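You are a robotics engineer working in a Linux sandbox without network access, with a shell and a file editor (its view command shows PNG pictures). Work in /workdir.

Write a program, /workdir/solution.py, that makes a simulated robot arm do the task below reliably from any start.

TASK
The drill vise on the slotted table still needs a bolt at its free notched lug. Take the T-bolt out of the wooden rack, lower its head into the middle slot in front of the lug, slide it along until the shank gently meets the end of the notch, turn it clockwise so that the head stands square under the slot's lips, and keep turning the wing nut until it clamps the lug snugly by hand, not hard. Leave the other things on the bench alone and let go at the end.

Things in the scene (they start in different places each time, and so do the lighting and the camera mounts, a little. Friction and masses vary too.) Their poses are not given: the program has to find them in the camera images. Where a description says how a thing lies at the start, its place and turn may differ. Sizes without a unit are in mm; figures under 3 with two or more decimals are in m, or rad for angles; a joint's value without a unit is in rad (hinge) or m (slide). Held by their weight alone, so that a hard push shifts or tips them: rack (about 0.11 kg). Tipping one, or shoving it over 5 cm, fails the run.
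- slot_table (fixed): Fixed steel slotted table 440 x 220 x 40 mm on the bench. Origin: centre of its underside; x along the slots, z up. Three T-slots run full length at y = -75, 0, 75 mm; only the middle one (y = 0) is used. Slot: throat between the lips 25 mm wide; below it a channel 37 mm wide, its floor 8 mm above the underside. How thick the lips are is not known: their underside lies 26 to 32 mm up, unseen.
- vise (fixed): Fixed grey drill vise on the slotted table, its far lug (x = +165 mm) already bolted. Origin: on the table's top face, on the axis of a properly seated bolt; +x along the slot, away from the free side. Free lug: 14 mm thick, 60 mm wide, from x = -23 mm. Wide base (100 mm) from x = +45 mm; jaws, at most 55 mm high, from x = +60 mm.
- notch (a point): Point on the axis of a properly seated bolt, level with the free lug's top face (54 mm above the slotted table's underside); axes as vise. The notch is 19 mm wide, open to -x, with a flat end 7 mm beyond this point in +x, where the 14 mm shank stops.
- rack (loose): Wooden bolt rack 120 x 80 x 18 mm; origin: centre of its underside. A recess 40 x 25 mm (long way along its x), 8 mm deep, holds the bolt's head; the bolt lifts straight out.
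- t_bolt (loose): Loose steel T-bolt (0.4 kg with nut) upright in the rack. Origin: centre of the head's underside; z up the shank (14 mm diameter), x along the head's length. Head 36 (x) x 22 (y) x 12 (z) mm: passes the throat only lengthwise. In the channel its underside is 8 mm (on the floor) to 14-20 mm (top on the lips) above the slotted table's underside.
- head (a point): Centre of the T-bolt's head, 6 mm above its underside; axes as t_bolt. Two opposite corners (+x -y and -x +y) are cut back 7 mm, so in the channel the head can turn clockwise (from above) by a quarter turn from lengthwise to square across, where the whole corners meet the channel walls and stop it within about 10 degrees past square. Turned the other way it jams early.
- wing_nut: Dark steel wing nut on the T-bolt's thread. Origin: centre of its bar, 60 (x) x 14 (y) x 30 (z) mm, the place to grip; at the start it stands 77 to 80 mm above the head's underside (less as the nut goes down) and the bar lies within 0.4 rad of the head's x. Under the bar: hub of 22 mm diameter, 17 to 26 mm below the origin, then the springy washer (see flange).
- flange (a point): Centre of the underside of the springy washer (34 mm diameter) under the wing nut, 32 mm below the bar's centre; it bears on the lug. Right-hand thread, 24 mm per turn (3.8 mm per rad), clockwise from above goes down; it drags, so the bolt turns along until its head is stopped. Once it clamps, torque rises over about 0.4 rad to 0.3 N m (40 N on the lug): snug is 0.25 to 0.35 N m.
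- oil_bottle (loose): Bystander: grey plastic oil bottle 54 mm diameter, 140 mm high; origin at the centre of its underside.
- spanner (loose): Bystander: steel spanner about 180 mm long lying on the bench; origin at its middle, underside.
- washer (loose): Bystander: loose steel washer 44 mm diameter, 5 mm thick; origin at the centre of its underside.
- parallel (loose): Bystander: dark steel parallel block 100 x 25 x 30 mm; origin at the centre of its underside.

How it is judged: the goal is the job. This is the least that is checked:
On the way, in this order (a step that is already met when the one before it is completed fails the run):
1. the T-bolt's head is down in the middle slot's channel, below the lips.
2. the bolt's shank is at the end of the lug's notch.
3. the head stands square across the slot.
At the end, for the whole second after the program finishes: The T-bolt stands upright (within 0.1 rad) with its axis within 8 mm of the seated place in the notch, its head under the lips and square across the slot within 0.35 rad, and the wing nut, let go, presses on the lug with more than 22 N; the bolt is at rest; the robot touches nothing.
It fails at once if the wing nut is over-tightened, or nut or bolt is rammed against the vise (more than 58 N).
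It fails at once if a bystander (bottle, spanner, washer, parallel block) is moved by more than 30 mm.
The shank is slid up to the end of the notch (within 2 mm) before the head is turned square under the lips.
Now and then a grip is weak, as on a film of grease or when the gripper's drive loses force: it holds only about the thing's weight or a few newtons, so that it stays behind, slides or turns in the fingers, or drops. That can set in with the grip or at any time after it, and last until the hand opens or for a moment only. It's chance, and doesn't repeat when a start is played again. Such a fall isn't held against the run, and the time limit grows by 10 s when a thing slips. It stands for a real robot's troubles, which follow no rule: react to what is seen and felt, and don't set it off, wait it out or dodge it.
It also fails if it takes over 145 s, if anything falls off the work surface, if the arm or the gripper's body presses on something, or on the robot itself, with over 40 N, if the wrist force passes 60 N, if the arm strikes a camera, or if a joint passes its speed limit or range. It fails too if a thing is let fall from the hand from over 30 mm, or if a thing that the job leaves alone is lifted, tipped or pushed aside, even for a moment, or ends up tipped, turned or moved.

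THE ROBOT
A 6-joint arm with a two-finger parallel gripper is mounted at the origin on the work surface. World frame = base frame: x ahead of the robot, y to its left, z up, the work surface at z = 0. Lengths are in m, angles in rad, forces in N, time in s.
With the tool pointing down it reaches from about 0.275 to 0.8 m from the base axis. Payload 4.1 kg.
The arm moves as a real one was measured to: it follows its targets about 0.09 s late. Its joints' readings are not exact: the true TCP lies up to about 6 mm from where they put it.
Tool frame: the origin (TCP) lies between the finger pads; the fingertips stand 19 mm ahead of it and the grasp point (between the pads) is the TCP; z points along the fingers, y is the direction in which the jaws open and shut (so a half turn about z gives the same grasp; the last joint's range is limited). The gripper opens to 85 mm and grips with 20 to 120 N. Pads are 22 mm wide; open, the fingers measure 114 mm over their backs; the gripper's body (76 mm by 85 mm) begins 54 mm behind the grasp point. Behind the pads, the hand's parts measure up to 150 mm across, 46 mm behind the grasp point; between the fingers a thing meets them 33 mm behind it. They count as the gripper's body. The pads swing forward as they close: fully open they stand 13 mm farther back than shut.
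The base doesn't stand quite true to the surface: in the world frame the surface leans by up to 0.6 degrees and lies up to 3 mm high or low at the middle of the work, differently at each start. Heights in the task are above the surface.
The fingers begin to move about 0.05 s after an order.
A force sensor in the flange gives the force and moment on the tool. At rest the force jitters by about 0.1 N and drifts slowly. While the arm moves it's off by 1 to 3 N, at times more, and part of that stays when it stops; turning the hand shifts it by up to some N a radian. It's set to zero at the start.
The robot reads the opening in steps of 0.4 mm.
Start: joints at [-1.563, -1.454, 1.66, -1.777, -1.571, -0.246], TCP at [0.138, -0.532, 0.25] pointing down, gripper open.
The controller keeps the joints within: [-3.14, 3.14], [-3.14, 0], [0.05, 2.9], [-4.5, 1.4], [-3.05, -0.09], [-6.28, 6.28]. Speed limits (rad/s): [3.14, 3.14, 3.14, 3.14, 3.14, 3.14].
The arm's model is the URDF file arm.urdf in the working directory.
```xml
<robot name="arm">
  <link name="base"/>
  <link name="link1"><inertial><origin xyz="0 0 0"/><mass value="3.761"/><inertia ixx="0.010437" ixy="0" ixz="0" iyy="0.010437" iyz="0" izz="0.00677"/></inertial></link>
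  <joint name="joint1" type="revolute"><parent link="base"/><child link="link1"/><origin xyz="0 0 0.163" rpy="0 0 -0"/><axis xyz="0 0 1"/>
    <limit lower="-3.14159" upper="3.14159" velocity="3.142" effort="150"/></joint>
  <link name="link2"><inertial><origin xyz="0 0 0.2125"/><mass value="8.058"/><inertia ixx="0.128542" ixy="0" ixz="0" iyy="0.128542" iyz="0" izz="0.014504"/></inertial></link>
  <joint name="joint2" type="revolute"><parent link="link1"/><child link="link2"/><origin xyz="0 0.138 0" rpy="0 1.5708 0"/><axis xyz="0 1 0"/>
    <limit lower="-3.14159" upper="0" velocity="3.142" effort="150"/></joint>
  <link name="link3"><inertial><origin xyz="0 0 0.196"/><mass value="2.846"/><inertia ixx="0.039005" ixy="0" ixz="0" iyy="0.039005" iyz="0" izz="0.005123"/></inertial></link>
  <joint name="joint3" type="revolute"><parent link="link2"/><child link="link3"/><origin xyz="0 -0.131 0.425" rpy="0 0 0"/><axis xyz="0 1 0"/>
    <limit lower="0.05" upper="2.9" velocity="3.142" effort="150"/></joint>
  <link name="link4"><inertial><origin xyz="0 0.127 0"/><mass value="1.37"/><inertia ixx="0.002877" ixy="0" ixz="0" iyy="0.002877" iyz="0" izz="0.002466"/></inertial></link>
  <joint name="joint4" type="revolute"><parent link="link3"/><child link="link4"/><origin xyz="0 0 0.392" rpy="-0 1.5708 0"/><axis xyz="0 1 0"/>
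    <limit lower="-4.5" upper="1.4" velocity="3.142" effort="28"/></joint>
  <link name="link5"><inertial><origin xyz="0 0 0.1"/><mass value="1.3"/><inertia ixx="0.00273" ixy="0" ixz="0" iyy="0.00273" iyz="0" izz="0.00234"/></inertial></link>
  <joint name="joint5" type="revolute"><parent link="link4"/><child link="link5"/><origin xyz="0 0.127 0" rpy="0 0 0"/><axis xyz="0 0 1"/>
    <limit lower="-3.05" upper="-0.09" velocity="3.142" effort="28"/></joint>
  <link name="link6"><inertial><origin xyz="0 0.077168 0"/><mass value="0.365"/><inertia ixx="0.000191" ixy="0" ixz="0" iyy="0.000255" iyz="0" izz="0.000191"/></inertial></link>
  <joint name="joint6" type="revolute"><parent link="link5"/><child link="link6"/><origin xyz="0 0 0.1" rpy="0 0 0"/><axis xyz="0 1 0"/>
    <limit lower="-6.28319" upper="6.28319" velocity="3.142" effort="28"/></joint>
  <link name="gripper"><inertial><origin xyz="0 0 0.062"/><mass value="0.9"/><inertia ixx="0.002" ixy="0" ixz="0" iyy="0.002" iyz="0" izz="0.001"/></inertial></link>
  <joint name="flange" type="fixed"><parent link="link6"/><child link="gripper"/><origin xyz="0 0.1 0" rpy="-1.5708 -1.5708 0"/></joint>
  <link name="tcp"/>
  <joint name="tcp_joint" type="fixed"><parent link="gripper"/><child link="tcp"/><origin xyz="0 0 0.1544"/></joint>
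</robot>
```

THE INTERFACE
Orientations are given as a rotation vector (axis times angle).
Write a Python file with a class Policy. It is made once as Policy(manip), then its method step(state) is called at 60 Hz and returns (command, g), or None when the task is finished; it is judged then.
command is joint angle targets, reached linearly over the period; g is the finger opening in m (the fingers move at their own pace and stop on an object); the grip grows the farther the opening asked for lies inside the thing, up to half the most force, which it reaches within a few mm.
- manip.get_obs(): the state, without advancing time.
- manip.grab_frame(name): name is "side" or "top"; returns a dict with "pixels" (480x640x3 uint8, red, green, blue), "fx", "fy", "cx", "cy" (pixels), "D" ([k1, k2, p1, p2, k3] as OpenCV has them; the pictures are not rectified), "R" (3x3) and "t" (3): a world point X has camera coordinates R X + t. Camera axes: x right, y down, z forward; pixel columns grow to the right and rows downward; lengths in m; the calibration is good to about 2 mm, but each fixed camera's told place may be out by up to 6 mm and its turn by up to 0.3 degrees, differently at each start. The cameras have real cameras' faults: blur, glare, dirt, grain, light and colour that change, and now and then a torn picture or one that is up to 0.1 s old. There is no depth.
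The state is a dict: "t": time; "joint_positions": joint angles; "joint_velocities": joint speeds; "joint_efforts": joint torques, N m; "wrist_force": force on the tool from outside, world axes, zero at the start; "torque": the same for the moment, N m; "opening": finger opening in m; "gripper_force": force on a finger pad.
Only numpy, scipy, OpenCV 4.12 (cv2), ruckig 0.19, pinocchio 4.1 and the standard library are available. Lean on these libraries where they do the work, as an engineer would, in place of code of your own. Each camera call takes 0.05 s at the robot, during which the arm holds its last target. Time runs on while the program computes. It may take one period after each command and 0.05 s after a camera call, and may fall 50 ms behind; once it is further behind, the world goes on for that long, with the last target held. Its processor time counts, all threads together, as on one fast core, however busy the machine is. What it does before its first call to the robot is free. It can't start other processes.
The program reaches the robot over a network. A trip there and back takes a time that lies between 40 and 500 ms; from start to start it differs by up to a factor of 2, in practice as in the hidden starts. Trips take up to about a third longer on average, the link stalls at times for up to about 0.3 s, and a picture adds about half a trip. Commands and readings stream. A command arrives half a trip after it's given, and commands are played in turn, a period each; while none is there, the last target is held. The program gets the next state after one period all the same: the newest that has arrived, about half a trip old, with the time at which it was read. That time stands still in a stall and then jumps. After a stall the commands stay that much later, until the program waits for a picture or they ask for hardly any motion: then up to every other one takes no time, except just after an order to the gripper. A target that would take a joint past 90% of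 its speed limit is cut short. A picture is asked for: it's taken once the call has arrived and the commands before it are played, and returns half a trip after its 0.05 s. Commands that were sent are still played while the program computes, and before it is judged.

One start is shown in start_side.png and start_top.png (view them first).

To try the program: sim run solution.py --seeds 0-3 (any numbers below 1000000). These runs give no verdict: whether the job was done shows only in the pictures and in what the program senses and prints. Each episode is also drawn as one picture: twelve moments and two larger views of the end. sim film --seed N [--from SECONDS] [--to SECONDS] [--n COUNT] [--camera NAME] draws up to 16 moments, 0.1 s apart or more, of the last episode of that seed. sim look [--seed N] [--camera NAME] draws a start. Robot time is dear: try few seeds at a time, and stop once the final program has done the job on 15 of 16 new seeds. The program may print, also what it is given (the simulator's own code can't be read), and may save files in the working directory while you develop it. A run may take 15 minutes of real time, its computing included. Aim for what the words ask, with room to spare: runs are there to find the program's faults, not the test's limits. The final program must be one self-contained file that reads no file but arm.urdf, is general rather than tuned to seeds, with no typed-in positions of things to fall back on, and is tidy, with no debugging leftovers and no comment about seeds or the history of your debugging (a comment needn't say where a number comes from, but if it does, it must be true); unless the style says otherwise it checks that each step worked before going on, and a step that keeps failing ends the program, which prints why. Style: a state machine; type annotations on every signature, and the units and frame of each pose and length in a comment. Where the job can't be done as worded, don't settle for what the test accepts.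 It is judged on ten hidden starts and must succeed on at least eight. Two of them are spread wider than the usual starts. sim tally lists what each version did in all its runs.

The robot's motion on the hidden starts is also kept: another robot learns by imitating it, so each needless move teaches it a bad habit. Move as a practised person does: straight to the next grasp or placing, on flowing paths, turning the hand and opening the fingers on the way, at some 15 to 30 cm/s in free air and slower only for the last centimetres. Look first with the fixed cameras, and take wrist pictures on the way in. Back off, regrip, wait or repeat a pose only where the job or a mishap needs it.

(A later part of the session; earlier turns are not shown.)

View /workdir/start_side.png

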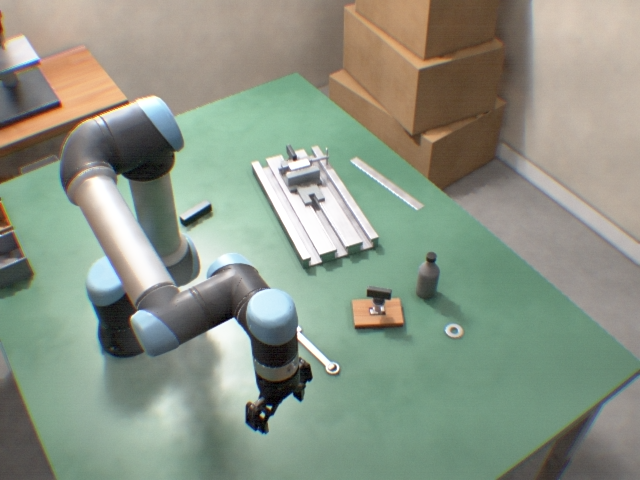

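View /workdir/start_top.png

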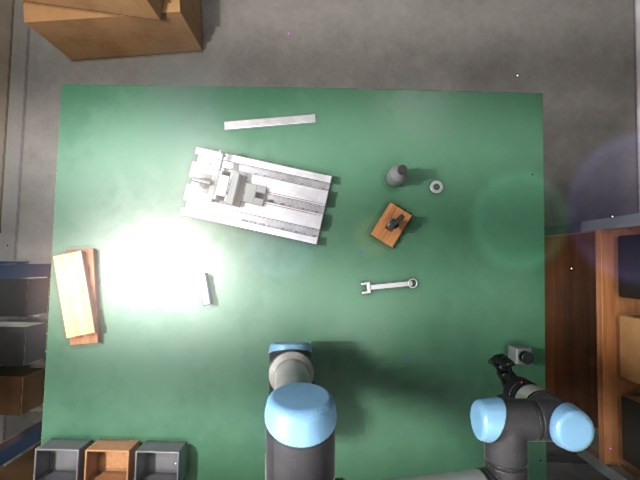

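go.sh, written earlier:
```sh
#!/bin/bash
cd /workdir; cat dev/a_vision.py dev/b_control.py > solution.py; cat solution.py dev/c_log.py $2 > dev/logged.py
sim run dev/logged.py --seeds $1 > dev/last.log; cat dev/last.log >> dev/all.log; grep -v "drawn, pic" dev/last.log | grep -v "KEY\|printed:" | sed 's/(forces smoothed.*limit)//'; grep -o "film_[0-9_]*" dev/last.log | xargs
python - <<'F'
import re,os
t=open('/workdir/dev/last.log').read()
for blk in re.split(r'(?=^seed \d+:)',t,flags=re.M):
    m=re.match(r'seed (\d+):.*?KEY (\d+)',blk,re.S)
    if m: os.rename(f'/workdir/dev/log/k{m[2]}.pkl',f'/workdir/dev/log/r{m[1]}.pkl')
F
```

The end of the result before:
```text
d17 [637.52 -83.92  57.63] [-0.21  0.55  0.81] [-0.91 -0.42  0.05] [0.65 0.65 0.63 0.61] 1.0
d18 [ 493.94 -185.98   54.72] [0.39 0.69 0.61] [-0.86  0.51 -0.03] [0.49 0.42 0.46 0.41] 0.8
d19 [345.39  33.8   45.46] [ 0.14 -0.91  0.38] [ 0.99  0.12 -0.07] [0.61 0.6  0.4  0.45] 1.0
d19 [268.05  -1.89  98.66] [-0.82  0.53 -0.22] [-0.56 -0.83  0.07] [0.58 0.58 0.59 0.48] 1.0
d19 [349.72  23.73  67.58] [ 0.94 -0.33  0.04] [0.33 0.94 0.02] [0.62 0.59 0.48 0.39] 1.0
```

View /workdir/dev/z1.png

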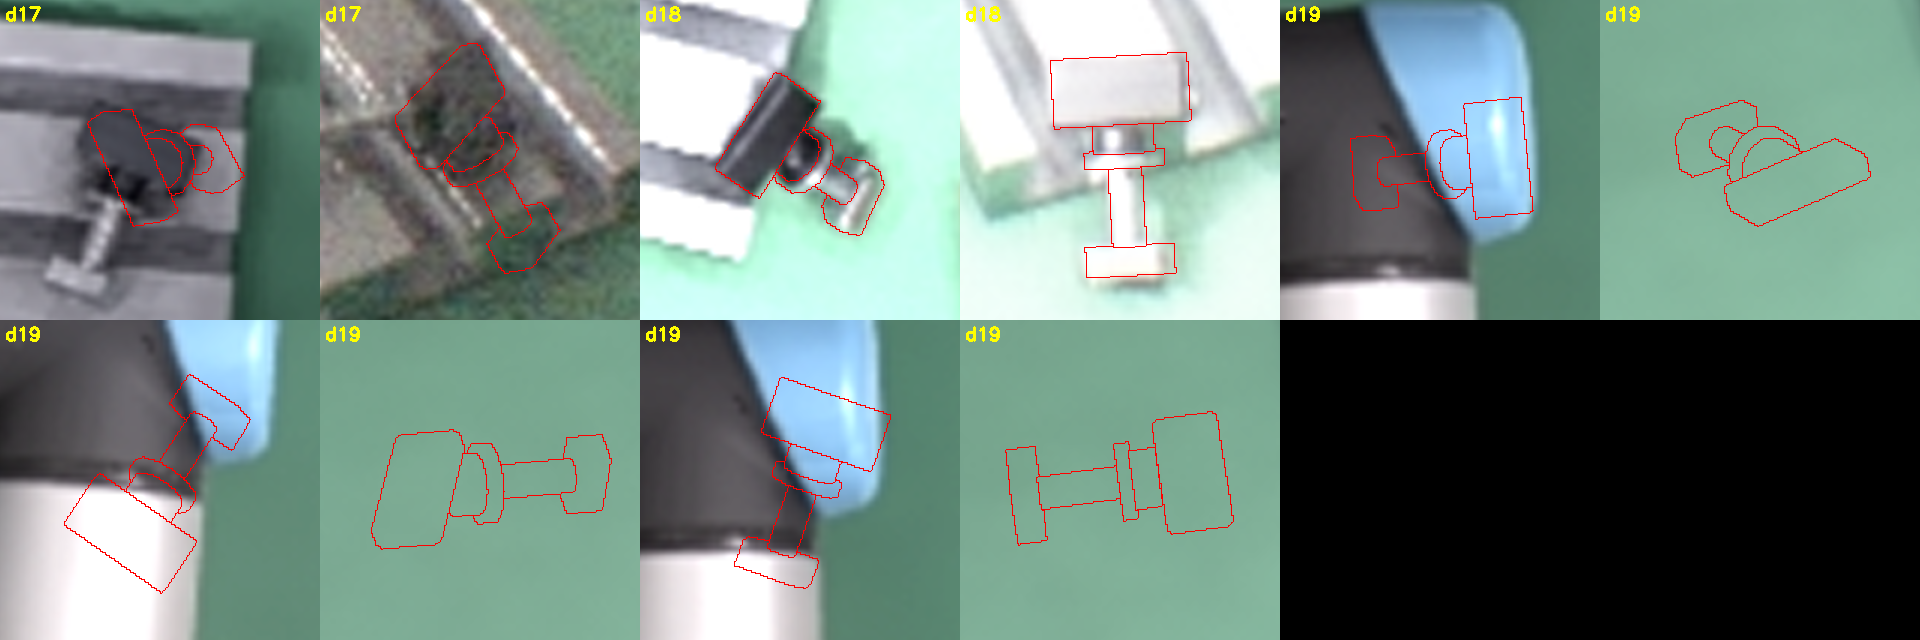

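```bash
cd /workdir && wc -l dev/*.py && cat dev/a_vision.py
```

```bash
cd /workdir && cat dev/b_control.py
```

```bash
cd /workdir && cat dev/b_policy.py; cat dev/go.sh dev/c_log.py dev/mkinj.py dev/loose.py
```

```text
   664 dev/a_vision.py
   240 dev/b_control.py
   582 dev/b_policy.py
    25 dev/c_log.py
    21 dev/capture.py
    14 dev/comp.py
    20 dev/d_fric.py
    17 dev/d_inj.py
    12 dev/d_push.py
    44 dev/e1.py
    45 dev/ev.py
   274 dev/exp.py
    21 dev/held.py
    19 dev/hm.py
  1519 dev/logged.py
    25 dev/loose.py
    20 dev/mk_exp.py
    20 dev/mkinj.py
     8 dev/mont.py
    18 dev/p1.py
    21 dev/p2.py
    13 dev/pk.py
     7 dev/pl.py
    20 dev/plot.py
    16 dev/prof.py
    12 dev/pt.py
    26 dev/t1.py
    15 dev/t2.py
    37 dev/t3.py
    32 dev/t4.py
    48 dev/t5.py
    51 dev/t6.py
    55 dev/t7.py
    22 dev/t8.py
    12 dev/t9.py
    19 dev/truth.py
    24 dev/tune.py
   217 dev/vis.py
    11 dev/zoom.py
  4266 total
"""Bolt the drill vise's free lug down with the T-bolt from the rack.

Units are m, rad, N and s; only the arguments of box() and disc() are in mm.
Two frames, both with z up:
  robot frame  the arm's base frame, as its joint readings give it;
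  scene frame  the same as the cameras give it, with z = 0 on the bench.
They differ by some mm. Belief tracks the difference from pictures and touches.
A "pose" is [x, y, z, yaw], yaw being anticlockwise from above.
"""
from __future__ import annotations

import copy
import enum
import functools
import itertools
import math
from collections import deque
from dataclasses import dataclass
from typing import Any, Callable, Generator, Sequence

import cv2
import numpy as np
import pinocchio as pin
import ruckig
from scipy import fft, ndimage
from scipy.spatial.transform import Rotation

cv2.setNumThreads(1)

Array = np.ndarray
MM = 1e-3
UP = np.array([0.0, 0.0, 1.0])

# Heights above the bench, m.
TABLE_TOP = 40 * MM
CHANNEL_FLOOR = 8 * MM
LUG_TOP = 54 * MM
RECESS_FLOOR = 10 * MM
# Along the bolt, m.
NUT_HEIGHT = 78.5 * MM  # head's underside to the bar's centre, with the bar in line with the head
FLANGE_DROP = 32 * MM  # bar's centre to the flange
PITCH = 24 * MM / math.tau  # per rad


class Failure(Exception):
    """The job can't go on; the message says why."""


def rot_z(yaw: float | Array) -> Array:
    """Rotation matrix, or a stack of them, about the vertical."""
    return Rotation.from_rotvec(np.multiply.outer(yaw, UP)).as_matrix()


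def heading(yaw: float) -> Array:
    """Level unit vector."""
    return np.array([math.cos(yaw), math.sin(yaw), 0.0])


def nearest_half_turn(yaw: float, near: float) -> float:
    """The yaw, give or take half turns, that is closest to `near`."""
    return yaw + math.pi * round((near - yaw) / math.pi)


# ---------------------------------------------------------------- shapes


class Prism:
    """Convex solid: an anticlockwise outline in x, y swept along z (its own frame, m)."""

    def __init__(self, outline: Array, bottom: float, top: float, drawn: bool = True, black: bool = False) -> None:
        self.sides = len(outline)
        self.black = black  # True: one colour all over, shared with the other black solids
        self.drawn = drawn  # False: it only hides what is behind it
        self.corners = np.vstack([np.c_[outline, np.full(self.sides, z)] for z in (bottom, top)])
        edge = np.roll(outline, -1, 0) - outline
        out = np.c_[edge[:, 1], -edge[:, 0]] / np.linalg.norm(edge, axis=1, keepdims=True)
        self.normals = np.vstack([np.c_[out, np.zeros(self.sides)], UP, -UP])
        self.offsets = np.r_[(out * outline).sum(1), top, -bottom]

    def edges(self, eye: Array) -> list[Array]:
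        """End points of the edges that show from `eye` (own frame, m)."""
        n, facing = self.sides, self.normals @ eye > self.offsets
        pairs = []
        for i in range(n):
            j = (i + 1) % n
            if facing[i] or facing[n]:
                pairs.append([n + i, n + j])
            if facing[i] or facing[n + 1]:
                pairs.append([i, j])
            if facing[i] != facing[j] or (facing[i] and n == 4):
                pairs.append([j, n + j])
        return [self.corners[pair] for pair in pairs]


def box(x0: float, x1: float, y0: float, y1: float, z0: float, z1: float, drawn: bool = True) -> Prism:
    """Box between these bounds, mm."""
    return Prism(np.array([[x0, y0], [x1, y0], [x1, y1], [x0, y1]]) * MM, z0 * MM, z1 * MM, drawn)


def disc(diameter: float, z0: float, z1: float, drawn: bool = True) -> Prism:
    """Cylinder about z, mm."""
    angle = np.arange(12) * math.tau / 12
    return Prism(np.c_[np.cos(angle), np.sin(angle)] * diameter / 2 * MM, z0 * MM, z1 * MM, drawn)


# Each in the frame that the task gives it. Sizes that it doesn't give were measured in pictures.
LANDS = ((-110, -87.5), (-62.5, -12.5), (12.5, 62.5), (87.5, 110))  # y, mm: the table's top between its slots
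TABLE = [box(-220, 220, *land, 8, 40) for land in LANDS]
TABLE_ENDS = [box(*part, *land, 8, 40, drawn) for land in LANDS
              for part, drawn in (((-220, -219), True), ((-219, 219), False), ((219, 220), True))]
VISE = [  # but with z from the bench
    box(-23, 7, 9.5, 30, 40, 54), box(-23, 7, -30, -9.5, 40, 54), box(7, 45, -30, 30, 40, 54),
    box(45, 60, -50, 50, 40, 54), box(60, 142, -50, 50, 40, 54, drawn=False), box(60, 88, -48, 48, 54, 89),
    box(89, 116, -30, 30, 70, 93), box(119, 142, -44, 44, 54, 86), box(135, 195, -7, 7, 71, 101),
]
RACK = box(-60, 60, -40, 40, 0, 18)
RECESS = box(-20, 20, -12.5, 12.5, 17.9, 18)
BOTTLE = [disc(54, 0, 100), disc(24, 122, 140)]
HEAD = Prism(np.array([[-18, -11], [11, -11], [18, -4], [18, 11], [-11, 11], [-18, 4]]) * MM, 0, 12 * MM)
SHANK = disc(14, 12, 48)
WASHER = disc(34, -32, -26)
HUB = disc(26, -26, -15)  # with its shadow on the washer
NUT = [box(-30, 30, -7, 7, -15, 15), WASHER]
# The bar as it looks with its rounded edges: its section, swept along the nut's x by BAR_AXES.
BAR = Prism(np.array([[6, 12], [4, 14], [-4, 14], [-6, 12], [-6, -12], [-4, -14], [4, -14], [6, -12]]) * MM,
            -28.5 * MM, 28.5 * MM)
BAR_AXES = np.array([[0.0, 0.0, 1.0], [1.0, 0.0, 0.0], [0.0, 1.0, 0.0]])
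# The fingers shut on the bar, likewise, about the TCP: each link's half width and its outline in y, z (mm).
LINKS = (
    (11, [(6.5, -19), (15, -19), (17, 19), (6.5, 19)]),
    (8, [(7, 10), (16, 9), (37, 23), (37, 36), (8, 32)]),
    (9, [(28, 33), (37, 23), (64, 68), (53, 76)]),
    (16, [(8, 22), (20, 22), (20, 85), (8, 85)]),
    (12, [(0, 75), (60, 65), (60, 78), (40, 100), (0, 100)]),
)
FINGERS = [[Prism(np.array(outline)[::side] * [side, 1] * MM, -half * MM, half * MM, black=True)
            for half, outline in LINKS] for side in (1, -1)]

Part = tuple[Prism, Array, Array]  # a solid, its rotation and its origin (scene frame, m)
Model = Callable[[Array], list[Part]]  # from values to be fitted to parts, the hindmost first


def bolt_parts(nut: Array, bar_axes: Array, twist: float) -> list[Part]:
    """The bolt from head to bar. `nut` is the bar's centre (scene frame, m); `twist` its turn from the head."""
    head_axes = bar_axes @ rot_z(-twist)
    head = nut - bar_axes[:, 2] * nut_height(twist)
    return [(HEAD, head_axes, head), (SHANK, head_axes, head), (WASHER, head_axes, nut), (HUB, head_axes, nut),
            (BAR, bar_axes @ BAR_AXES, nut)]


def nut_height(twist: float) -> float:
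    """Head's underside to the bar's centre, m, with the bar turned `twist` anticlockwise from the head."""
    return NUT_HEIGHT + PITCH * twist


# ---------------------------------------------------------------- pictures

RUN = 4  # points in a stretch of edge over which the picture's gradient is averaged
CELL = 4 * MM  # of the plan: the bench within reach, as seen from straight above (scene frame)
PLAN_X, PLAN_Y = np.meshgrid(0.05 + CELL * np.arange(240), -0.72 + CELL * np.arange(360))
CHANNELS = np.float32([[1 / 3, 1, 0], [1 / 3, -1, 1], [1 / 3, 0, -1]])  # brightness, red - green, green - blue
PLAN_YAWS = np.radians(np.arange(0.0, 180.0, 3.0))


class View:
    """One picture with its calibration."""

    def __init__(self, frame: dict[str, Any]) -> None:
        self.axes = np.array(frame["R"])
        self.eye = -self.axes.T @ np.array(frame["t"])  # scene frame, m
        self.focal = np.array([frame["fx"], frame["fy"]])
        self.centre = np.array([frame["cx"], frame["cy"]])
        self.distortion = np.array(frame["D"])
        self.soft = blurred(frame["pixels"] @ CHANNELS, 0.7)
        self.slopes = gradients(self.soft)
        self.grain = float(np.median(np.abs(self.slopes[0][::4, ::4]))) + 0.3  # typical slope on a plain surface

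    def project(self, points: Array) -> Array:
        """Pixels of points (scene frame, m). Unlike cv2.projectPoints it spends no time on Jacobians."""
        local = (points - self.eye) @ self.axes.T
        x, y = local[..., 0] / local[..., 2], local[..., 1] / local[..., 2]
        k1, k2, p1, p2, k3 = self.distortion
        r2 = np.minimum(x * x + y * y, 1.3)
        radial = 1 + r2 * (k1 + r2 * (k2 + r2 * k3))
        u = x * radial + 2 * p1 * x * y + p2 * (r2 + 2 * x * x)
        v = y * radial + 2 * p2 * x * y + p1 * (r2 + 2 * y * y)
        return (np.stack([u, v], -1) * self.focal + self.centre).astype(np.float32)

    def across(self, point: Array) -> Array:
        """Two unit vectors square to the line of sight to a point: level, and upward (scene frame)."""
        back = (self.eye - point) / np.linalg.norm(self.eye - point)
        level = np.cross(UP, back) / np.linalg.norm(np.cross(UP, back))
        return np.array([level, np.cross(back, level)])

    def sample(self, points: Array) -> Array:
        """The picture's channels at a grid of points (scene frame, m)."""
        return cv2.remap(self.soft, self.project(points), None, cv2.INTER_LINEAR, borderMode=cv2.BORDER_REPLICATE)

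    def plan(self, height: float) -> Array:
        """The picture laid out on the plan at this height above the bench, m."""
        return self.sample(np.dstack([PLAN_X, PLAN_Y, np.full_like(PLAN_X, height)]))

    def edge_strength(self, runs: Array) -> Array:
        """How well each set of edge runs (sets x runs x RUN x 3, scene frame, m) lies on the picture's edges."""
        pixels = self.project(runs)
        along = pixels[:, :, -1] - pixels[:, :, 0]
        length = np.linalg.norm(along, axis=-1) + 1e-6
        gx, gy = (sum(cv2.remap(slope, pixels[:, :, i], None, cv2.INTER_LINEAR) for i in range(RUN)) / RUN
                  for slope in self.slopes)
        contrast = np.linalg.norm(gx * along[..., 1:] - gy * along[..., :1], axis=-1) / length
        return (np.log1p(contrast / (3 * self.grain)) * length).sum(1) / length.sum(1)


def blurred(image: Array, sigma: float) -> Array:
    return cv2.GaussianBlur(image, (0, 0), sigma, borderType=cv2.BORDER_REPLICATE)


def gradients(image: Array) -> tuple[Array, Array]:
    return cv2.Sobel(image, cv2.CV_32F, 1, 0, scale=1 / 8), cv2.Sobel(image, cv2.CV_32F, 0, 1, scale=1 / 8)


def visible_runs(solids: Sequence[Prism], eye: Array, spacing: float) -> Array:
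    """Runs of points `spacing` apart along the edges that nothing hides from `eye` (the solids' frame, m)."""
    stretches, owners = [], []
    for index, solid in enumerate(solids):
        for start, end in solid.edges(eye) if solid.drawn else []:
            count = RUN * max(1, round(np.linalg.norm(end - start) / spacing / RUN))
            stretches.append(start + np.outer((np.arange(count) + 0.5) / count, end - start))
            owners += [index] * count
    points, owner = np.vstack(stretches), np.array(owners)
    hidden = np.zeros(len(points), bool)
    for index, solid in enumerate(solids):
        rate = (eye - points) @ solid.normals.T
        cross = (solid.offsets + 0.2 * MM - points @ solid.normals.T) / np.where(rate == 0, 1e-9, rate)
        enters, leaves = np.where(rate < 0, cross, 0).max(1).clip(0), np.where(rate >= 0, cross, 1).min(1)
        hidden |= (enters < leaves) & (owner != index)
    return points.reshape(-1, RUN, 3)[hidden.reshape(-1, RUN).sum(1) <= 1]


Scorer = Callable[[Array], Array]


def edge_scorer(view: View, solids: Sequence[Prism], near: Array, spacing: float) -> Scorer:
    """A function that scores poses of the solids close to the pose `near` (scene frame)."""
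    return run_scorer(view, visible_runs(solids, (view.eye - near[:3]) @ rot_z(near[3]), spacing))


def run_scorer(view: View, runs: Array) -> Scorer:
    """A function that scores poses (scene frame) of a thing with these edge runs (its own frame, m)."""

    def score(poses: Array) -> Array:
        points = runs.reshape(-1, 3) @ rot_z(poses[:, 3]).transpose(0, 2, 1) + poses[:, None, :3]
        return view.edge_strength(points.reshape(len(poses), *runs.shape))

    return score


def pose_grid(pose: Array, shifts: Sequence[float], turns: Sequence[float]) -> Array:
    """The pose with every combination of shifts in x and y (m) and turns."""
    return pose + np.array(list(itertools.product(shifts, shifts, [0.0], turns)))


def best_pose(score: Scorer, guess: Array, reach: float) -> Array:
    """The best-scoring pose (scene frame) within about `reach` (m) of the guess."""
    trials = pose_grid(guess, np.linspace(-reach, reach, 7), [-0.025, 0.0, 0.025])
    pose = trials[np.argmax(score(trials))]
    for step in (1.0, 1.0, 0.5, 0.5, 0.25, 0.25, 0.125):
        trials = pose_grid(pose, np.array([-2, 0, 2]) * MM * step, np.array([-0.01, 0, 0.01]) * step)
        pose = trials[np.argmax(score(trials))]
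    return pose


class Patch:
    """A small piece of a picture, to be compared with drawings of parts whose faces may have any colour."""

    SIZE = 64  # pixels
    FINE = 4  # drawn points per pixel, each way
    FACES = 9  # colours per part

    def __init__(self, view: View, about: Array, backdrop: View | None = None) -> None:
        """`about` is its middle (scene frame, m); `backdrop` shows the same place without the parts."""
        self.view = view
        limit = np.array(view.soft.shape[1::-1]) - self.SIZE
        self.corner = np.clip(np.round(view.project(about)).astype(int) - self.SIZE // 2, 0, limit)
        window = np.s_[self.corner[1]:self.corner[1] + self.SIZE, self.corner[0]:self.corner[0] + self.SIZE]
        self.image = view.soft[window] * [1, 3, 3]
        self.backdrop = np.zeros_like(self.image) if backdrop is None else backdrop.soft[window] / 100
        self.where = np.ones((self.SIZE, self.SIZE), bool)
        self.palette = np.zeros((256, 4), np.float32)  # a face's colour, and whether the backdrop shows there
        self.palette[0, 3] = 1
        self.layers = self.solver = self.residual = self.weight = self.tint = np.zeros(0)  # set by explain()
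        self.scale = 1.0

    def draw(self, parts: Sequence[Part]) -> Array:
        """Which face shows at each drawn point (0: none); later parts hide earlier ones."""
        faces = np.zeros((self.SIZE * self.FINE,) * 2, np.uint8)
        for index, (solid, axes, origin) in enumerate(parts):
            pixels = self.view.project(solid.corners @ axes.T + origin) - self.corner
            points = np.round(((pixels + 0.5) * self.FINE - 0.5) * 16).astype(np.int32)
< truncated lines 340-465 >
...stype(np.complex64)) * self.table_filters).real

    @staticmethod
    def sharpen(side: View, table: Array) -> Array:
        """Refit the table's pose (scene frame) across the slots to its far edges alone: the near ones glint."""
        away = -math.copysign(1, (side.eye - table[:3]) @ heading(table[3] + math.pi / 2))
        along = np.linspace(-215, 215, 22 * RUN).reshape(-1, RUN)
        runs = np.vstack([np.dstack(np.broadcast_arrays(along, away * y, 40)) for y in (-87.5, 62.5, 110)]) * MM
        left = heading(table[3] + math.pi / 2)
        trials = np.array([table + np.r_[shift * left, turn]
                           for shift in np.arange(-8, 8.1, 0.4) * MM for turn in np.arange(-0.012, 0.013, 0.002)])
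        return trials[np.argmax(run_scorer(side, runs)(trials))]

    def find_seat(self, top: View, side: View) -> tuple[Array, Array]:
        """Poses of the table and the vise (scene frame). Shifts both cameras so that they agree about them."""
        slack = np.ones((9, 9), np.uint8)  # the cameras can disagree by four cells
        guess = self.peak(self.table_scores(top) + [cv2.dilate(layer, slack) for layer in self.table_scores(side)])
        guess = best_pose(edge_scorer(top, TABLE, guess, 8 * MM), guess, 12 * MM)
        tables = [guess, self.sharpen(side, best_pose(edge_scorer(side, TABLE, guess, 8 * MM), guess, 21 * MM))]
        if abs(tables[0][3] - tables[1][3]) > 0.025:
            raise Failure("the cameras don't agree on a slotted table")

        # Along the slots little but the table's ends and the vise shows: fit the two together, either way round.
        slides, places = np.arange(-45, 46), np.arange(-110, 81)  # mm: table from its first fit; vise on the table
        totals, shifts = [], []
        for flip in (0.0, -math.pi):
            scores = []
            for view, table in zip((top, side), tables):
                line = table + [0, 0, 0, flip] + np.outer(np.arange(-155, 156) * MM, [*heading(table[3] + flip), 0])
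                ends = edge_scorer(view, TABLE_ENDS, line[155], 4 * MM)(line[slides + 155])
                vise = edge_scorer(view, VISE, line[155], 4 * MM)(line)
                scores.append(0.5 * ends + vise[places[:, None] + slides + 155])
            totals.append(sum(score.max(1) for score in scores))
            shifts.append([slides[score.argmax(1)] * MM for score in scores])
        flipped, index = np.unravel_index(np.argmax(totals), np.shape(totals))
        if totals[flipped].max() < 1.05 * totals[1 - flipped].max():
            raise Failure("the vise doesn't show on the table")
        from_top, from_side = (table + np.r_[shift[index] * heading(table[3] - flipped * math.pi), -flipped * math.pi]
                               for table, shift in zip(tables, shifts[flipped]))
        if np.linalg.norm((from_side - from_top)[:3]) > 35 * MM:
            raise Failure("the cameras don't agree on the vise")

        level = side.across(from_top[:3])[0]  # the side camera is good across its line of sight, poor along it
        table = from_top + 0.25 * (from_side - from_top)
        table[:3] += 0.15 * level * (level @ (from_side - from_top)[:3])
        top.eye += (table - from_top)[:3]
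        side.eye += (table - from_side)[:3]
        return table, table + np.r_[places[index] * MM * heading(table[3]), 0]

    def find_rack(self, top: View) -> Array:
        """The rack's pose (scene frame): a red-brown oblong with bare bench along all four sides."""
        redness = top.plan(18 * MM)[..., 1]
        scores = fft.ifft2(fft.fft2(redness - np.median(redness)) * self.rack_filters).real
        scores[:, np.hypot(PLAN_X, PLAN_Y) > 0.82] = 0
        along = np.linspace(-0.8, 0.8, 9)
        rim = np.array([[(a, side, 0) if long else (side, a, 0) for a in along]
                        for long in (True, False) for side in (-1, 1)])
        candidates = []
        for _ in range(4):
            guess = self.peak(scores)
            scores[:, np.hypot(PLAN_X - guess[0], PLAN_Y - guess[1]) < 0.08] = 0
            pose = best_pose(edge_scorer(top, [RACK], guess, 3 * MM), guess, 6 * MM)
            inner, outer = (top.sample((rim * [60 + out, 40 + out, 0] + [0, 0, 18]) * MM @ rot_z(pose[3]).T + pose[:3])
                            for out in (-8, 12))
            candidates.append((float(np.median((inner - outer)[..., 1], axis=1).min()), pose))
        contrast, pose = max(candidates, key=lambda candidate: candidate[0])
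        if contrast < 8:
            raise Failure("no rack shows on the bench")
        return pose

    @staticmethod
    def find_bottle(views: Sequence[View]) -> Array:
        """The bottle's position (scene frame, m): in both pictures a grey column with green on either side."""
        ground = np.dstack([PLAN_X, PLAN_Y, np.zeros_like(PLAN_X)])[::2, ::2]
        total = np.zeros(ground.shape[:2])
        for view in views:
            level = np.cross(UP, ground - view.eye)
            level /= np.linalg.norm(level, axis=-1, keepdims=True)
            for height, radius in ((25, 27), (60, 27), (95, 27), (130, 12)):  # mm
                left, middle, right = (view.sample(ground + (height * UP + side * (radius + 14) * level) * MM)
                                       @ [0, -1, 1] for side in (-1, 0, 1))
                total += np.tanh((np.minimum(left, right) - np.abs(middle)) / 30)
        total[np.linalg.norm(ground, axis=-1) > 0.9] = -np.inf
        return ground.reshape(-1, 3)[np.argmax(total)]

    def survey(self, top: View, side: View, hides: Callable[[Array, Array], bool]) -> Scene:
        """`hides(eye, point)` tells whether the arm is in the way."""
        table, seat = self.find_seat(top, side)
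        rack = self.find_rack(top)
        nut, unexplained = fit_racked_nut(top, rack)
        if unexplained > 0.3 or abs(nut[3] - rack[3]) > 0.55:
            raise Failure("no bolt shows in the rack")
        nut[:2] = (nut[:2] + rack[:2]) / 2
        side_at_rack = np.zeros(3)
        if not hides(side.eye, nut[:3]):
            side_rack = best_pose(edge_scorer(side, [RACK], rack, 3 * MM), rack, 6 * MM)
            side_nut, unexplained = fit_racked_nut(side, side_rack, nut[3])
            if unexplained < 0.3 and abs(side_nut[3] - nut[3]) < 0.1:
                nut[3] = (nut[3] + side_nut[3]) / 2
                side_at_rack[:2] = (nut - side_nut)[:2]
        bolt = Bolt(nut, nut[3] - rack[3])
        return Scene(table, seat, rack, self.find_bottle([top, side]), bolt, {"top": top, "side": side}, side_at_rack)


def fit_racked_nut(view: View, rack: Array, yaw: float | None = None) -> tuple[Array, float]:
    """Pose of the nut (scene frame) on a bolt in the rack, and the share of the picture left unexplained."""
    if yaw is None:
        trials = [rack + [0, 0, RECESS_FLOOR + NUT_HEIGHT, twist] for twist in np.linspace(-0.45, 0.45, 19)]
        yaw = max(trials, key=lambda pose: edge_scorer(view, NUT, pose, 1.5 * MM)(pose[None])[0])[3]

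    def centre(values: Array) -> Array:
        return np.array([values[0], values[1], RECESS_FLOOR + nut_height(values[2] - rack[3])])

    def model(values: Array) -> list[Part]:
        stand = [(solid, rot_z(rack[3]), rack[:3]) for solid in (RACK, RECESS)]
        return stand + bolt_parts(centre(values), rot_z(values[2]), values[2] - rack[3])

    start = np.array([rack[0], rack[1], yaw])
    patch = Patch(view, centre(start))
    patch.attend(model(start)[-1:])
    values, unexplained = fit_model([patch], model, start, np.array([MM, MM, 0.04]))
    return np.r_[centre(values), values[2]], unexplained


def find_held_nut(view: View, backdrop: View | None, expected: Bolt, tcp: Array,
                  rack: Array | None = None) -> tuple[Array, Array] | None:
    """Points (scene frame, m) on the lines of sight to the nut in the fingers and to the TCP, which is near `tcp`."""
    axes, across = rot_z(expected.nut[3]), view.across(tcp)
    far, near = FINGERS if (view.eye - tcp) @ axes[:, 1] < 0 else FINGERS[::-1]

    def fingers(links: Sequence[Prism], shift: Array) -> list[Part]:
        return [(link, axes @ BAR_AXES, tcp + shift @ across) for link in links]

    def bolt(shift: Array) -> list[Part]:
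        return bolt_parts(expected.nut[:3] + shift @ across, axes, expected.twist)

    def model(shifts: Array) -> list[Part]:
        """`shifts`: of the bolt and of the fingers, each level and upward across the line of sight, m."""
        parts = bolt(shifts[:2])
        return stand + parts[:4] + fingers(far, shifts[2:]) + parts[4:] + fingers(near, shifts[2:])

    stand = [] if rack is None else [(solid, rot_z(rack[3]), rack[:3]) for solid in (RACK, RECESS)]
    patch, still = Patch(view, tcp - 15 * MM * UP, backdrop), np.zeros(2)

    # First slide a stencil of the dark fingers and nut over the picture.
    dark = patch.silhouette(fingers(far + near, still) + bolt(still)[3:])
    lower = patch.silhouette(fingers(far[:3] + near[:3], still) + bolt(still)[3:])
    stencil = (dark - blurred(dark, 2.0)) * (blurred(lower, 1.5) > 0.05)
    stencil -= (stencil != 0) * stencil[stencil != 0].mean()
    reach = 7  # pixels
    darkness = np.pad(-np.log(patch.image[..., 0] + 20), reach, mode="edge").astype(np.float32)
    best = np.array(cv2.minMaxLoc(cv2.matchTemplate(darkness, stencil, cv2.TM_CCORR))[3]) - reach
    shift = np.linalg.solve((view.project(tcp + 0.01 * across) - view.project(tcp)).T / 0.01, best)

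    # The bolt may have slid down in the fingers.
    starts = [np.r_[shift + [0, drop * MM], shift] for drop in range(4, -17, -2)]
    patch.attend([part for start in starts[::5] for part in bolt(start[:2])] + fingers(far[:2] + near[:2], shift))
    start = min(starts, key=lambda start: patch.explain(model(start)))
    patch.attend(bolt(start[:2]) + fingers(far[:3] + near[:3], shift))
    shifts, unexplained = fit_model([patch], model, start, np.full(4, MM))
    find_held_nut.dbg = (patch, model, start, shifts, unexplained)
    if unexplained > 0.45:
        return None
    return expected.nut[:3] + shifts[:2] @ across, tcp + shifts[2:] @ across


def without_bolt(first: View, bolt: Bolt) -> View:
    """The first picture with the bolt painted out."""
    mask = np.zeros(first.soft.shape[:2], np.uint8)
    for solid, axes, origin in bolt_parts(bolt.nut[:3], rot_z(bolt.nut[3]), bolt.twist):
        cv2.fillConvexPoly(mask, cv2.convexHull(first.project(solid.corners @ axes.T + origin).astype(np.int32)), 1)
    colours = np.uint8(np.clip(first.soft @ np.linalg.inv(CHANNELS), 0, 255))
    bare = copy.copy(first)
    bare.soft = cv2.inpaint(colours, cv2.dilate(mask, np.ones((7, 7))), 2, cv2.INPAINT_TELEA) @ CHANNELS
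    return bare


def changes(view: View, first: View) -> Array:
    """How much each pixel differs from the first picture, 0 to 1, broad changes of light and colour aside."""
    now, then = (np.log(np.maximum(picture.soft @ np.linalg.inv(CHANNELS), 0) + 20) for picture in (view, first))
    broad = (cv2.medianBlur(np.uint8(np.clip((now - then) * 60 + 128, 0, 255)), 51) - 128.0) / 60
    return np.tanh(np.linalg.norm(now - then - broad, axis=-1) / 0.4).astype(np.float32)


# Points in the bolt's mid-plane (nut's frame, m): on the bolt, and just beside it.
ON_BOLT = np.array([(x, 0, z) for x in (-25, -12, 0, 12, 25) for z in (-10, 0, 10)]
                   + [(x, 0, z) for x in (-10, 0, 10) for z in (-22, -30, -72)] + [(0, 0, -42), (0, 0, -56)]) * MM
BESIDE_BOLT = np.array([(x, 0, z) for x in (-42, 42) for z in (-10, 10)] + [(x, 0, 27) for x in (-20, 0, 20)]
                       + [(x, 0, z) for x in (-28, 28) for z in (-35, -55)]) * MM


def find_loose_bolt(views: dict[str, View], scene: Scene, near: Array, twist: float) -> tuple[Array, Array]:
    """The nut's position (m) and axes (scene frame), wherever the bolt has come to rest about `near`."""
    firsts = {name: without_bolt(first, scene.bolt) for name, first in scene.views.items()}
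    sharp = {name: blurred(changes(view, firsts[name]), 0.8) for name, view in views.items()}
    blobs = {name: blurred(image, 3.0) - 0.6 * blurred(image, 12.0) for name, image in sharp.items()}

    def in_both(images: dict[str, Array], points: Array) -> Array:
        """The images' values at a grid of points (scene frame, m), the lower of the two counting more."""
        a, b = (cv2.remap(images[name], view.project(points), None, cv2.INTER_LINEAR) for name, view in views.items())
        return (a + b) / 4 + np.minimum(a, b) / 2

    def cover(nuts: Array, axes: Array) -> Array:
        """How well a bolt with its nut at each of these places would account for what is new."""
        return (in_both(sharp, nuts[:, None] + ON_BOLT @ axes.T).mean(1)
                - 0.6 * in_both(sharp, nuts[:, None] + BESIDE_BOLT @ axes.T).mean(1))

    # The bar is one of the few places where both cameras see something new and compact.
    span = np.arange(-0.3, 0.3, 0.006)
    grid = np.stack(np.meshgrid(near[0] + span, near[1] + span, np.arange(0.012, 0.125, 0.01)), -1)
    strength = in_both(blobs, grid.reshape(len(span), -1, 3)).reshape(grid.shape[:3])
    peaks = strength == ndimage.maximum_filter(strength, (7, 7, 5))
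    nudges = np.array(list(itertools.product(np.arange(-12, 13, 6), np.arange(-12, 13, 6), (-6, 0, 6)))) * MM
    places = np.vstack([peak + nudges for peak in grid[peaks][np.argsort(-strength[peaks])[:6]]])
    guesses = []
    for tilt, yaw in itertools.product(np.radians([0, 30, 60, 90]), np.radians(np.arange(0, 360, 15))):
        axes = Rotation.from_euler("ZX", [yaw, tilt]).as_matrix()
        scores = cover(places, axes) - (places[:, 2] - NUT_HEIGHT * axes[2, 2] < -8 * MM)  # not through the bench
        guesses.append((scores.max(), places[np.argmax(scores)], axes))
    guesses.sort(key=lambda guess: -guess[0])
    rival = next(guess for guess in guesses if guess[2][:, 2] @ guesses[0][2][:, 2] < 0.6)

    def refined(nut: Array, axes: Array) -> tuple[Array, Array]:
        def model(values: Array) -> list[Part]:
            return bolt_parts(values[:3], Rotation.from_rotvec(values[3:]).as_matrix() @ axes, twist)

        values = np.r_[nut, 0, 0, 0]
        patches = [Patch(view, nut - 0.03 * axes[:, 2], firsts[name]) for name, view in views.items()]
        for scale in (1.5, 1.0):
            for patch in patches:
                patch.attend(model(values))
            values, _ = fit_model(patches, model, values, scale * np.array([MM, MM, MM, 0.04, 0.04, 0.04]))
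        return values[:3], Rotation.from_rotvec(values[3:]).as_matrix() @ axes

    fits = [refined(nut, axes) for score, nut, axes in (guesses[0], rival) if score > guesses[0][0] - 0.1]
    nut, axes = max(fits, key=lambda fit: cover(fit[0][None], fit[1])[0])
    find_loose_bolt.dbg = (0, 0, 0, [(nut, axes)], [guesses[0][0], rival[0], *[cover(f[0][None], f[1])[0] for f in fits]])
    if cover(nut[None], axes)[0] < 0.12:
        raise Failure("the bolt is nowhere to be seen")
    return nut, axes
```

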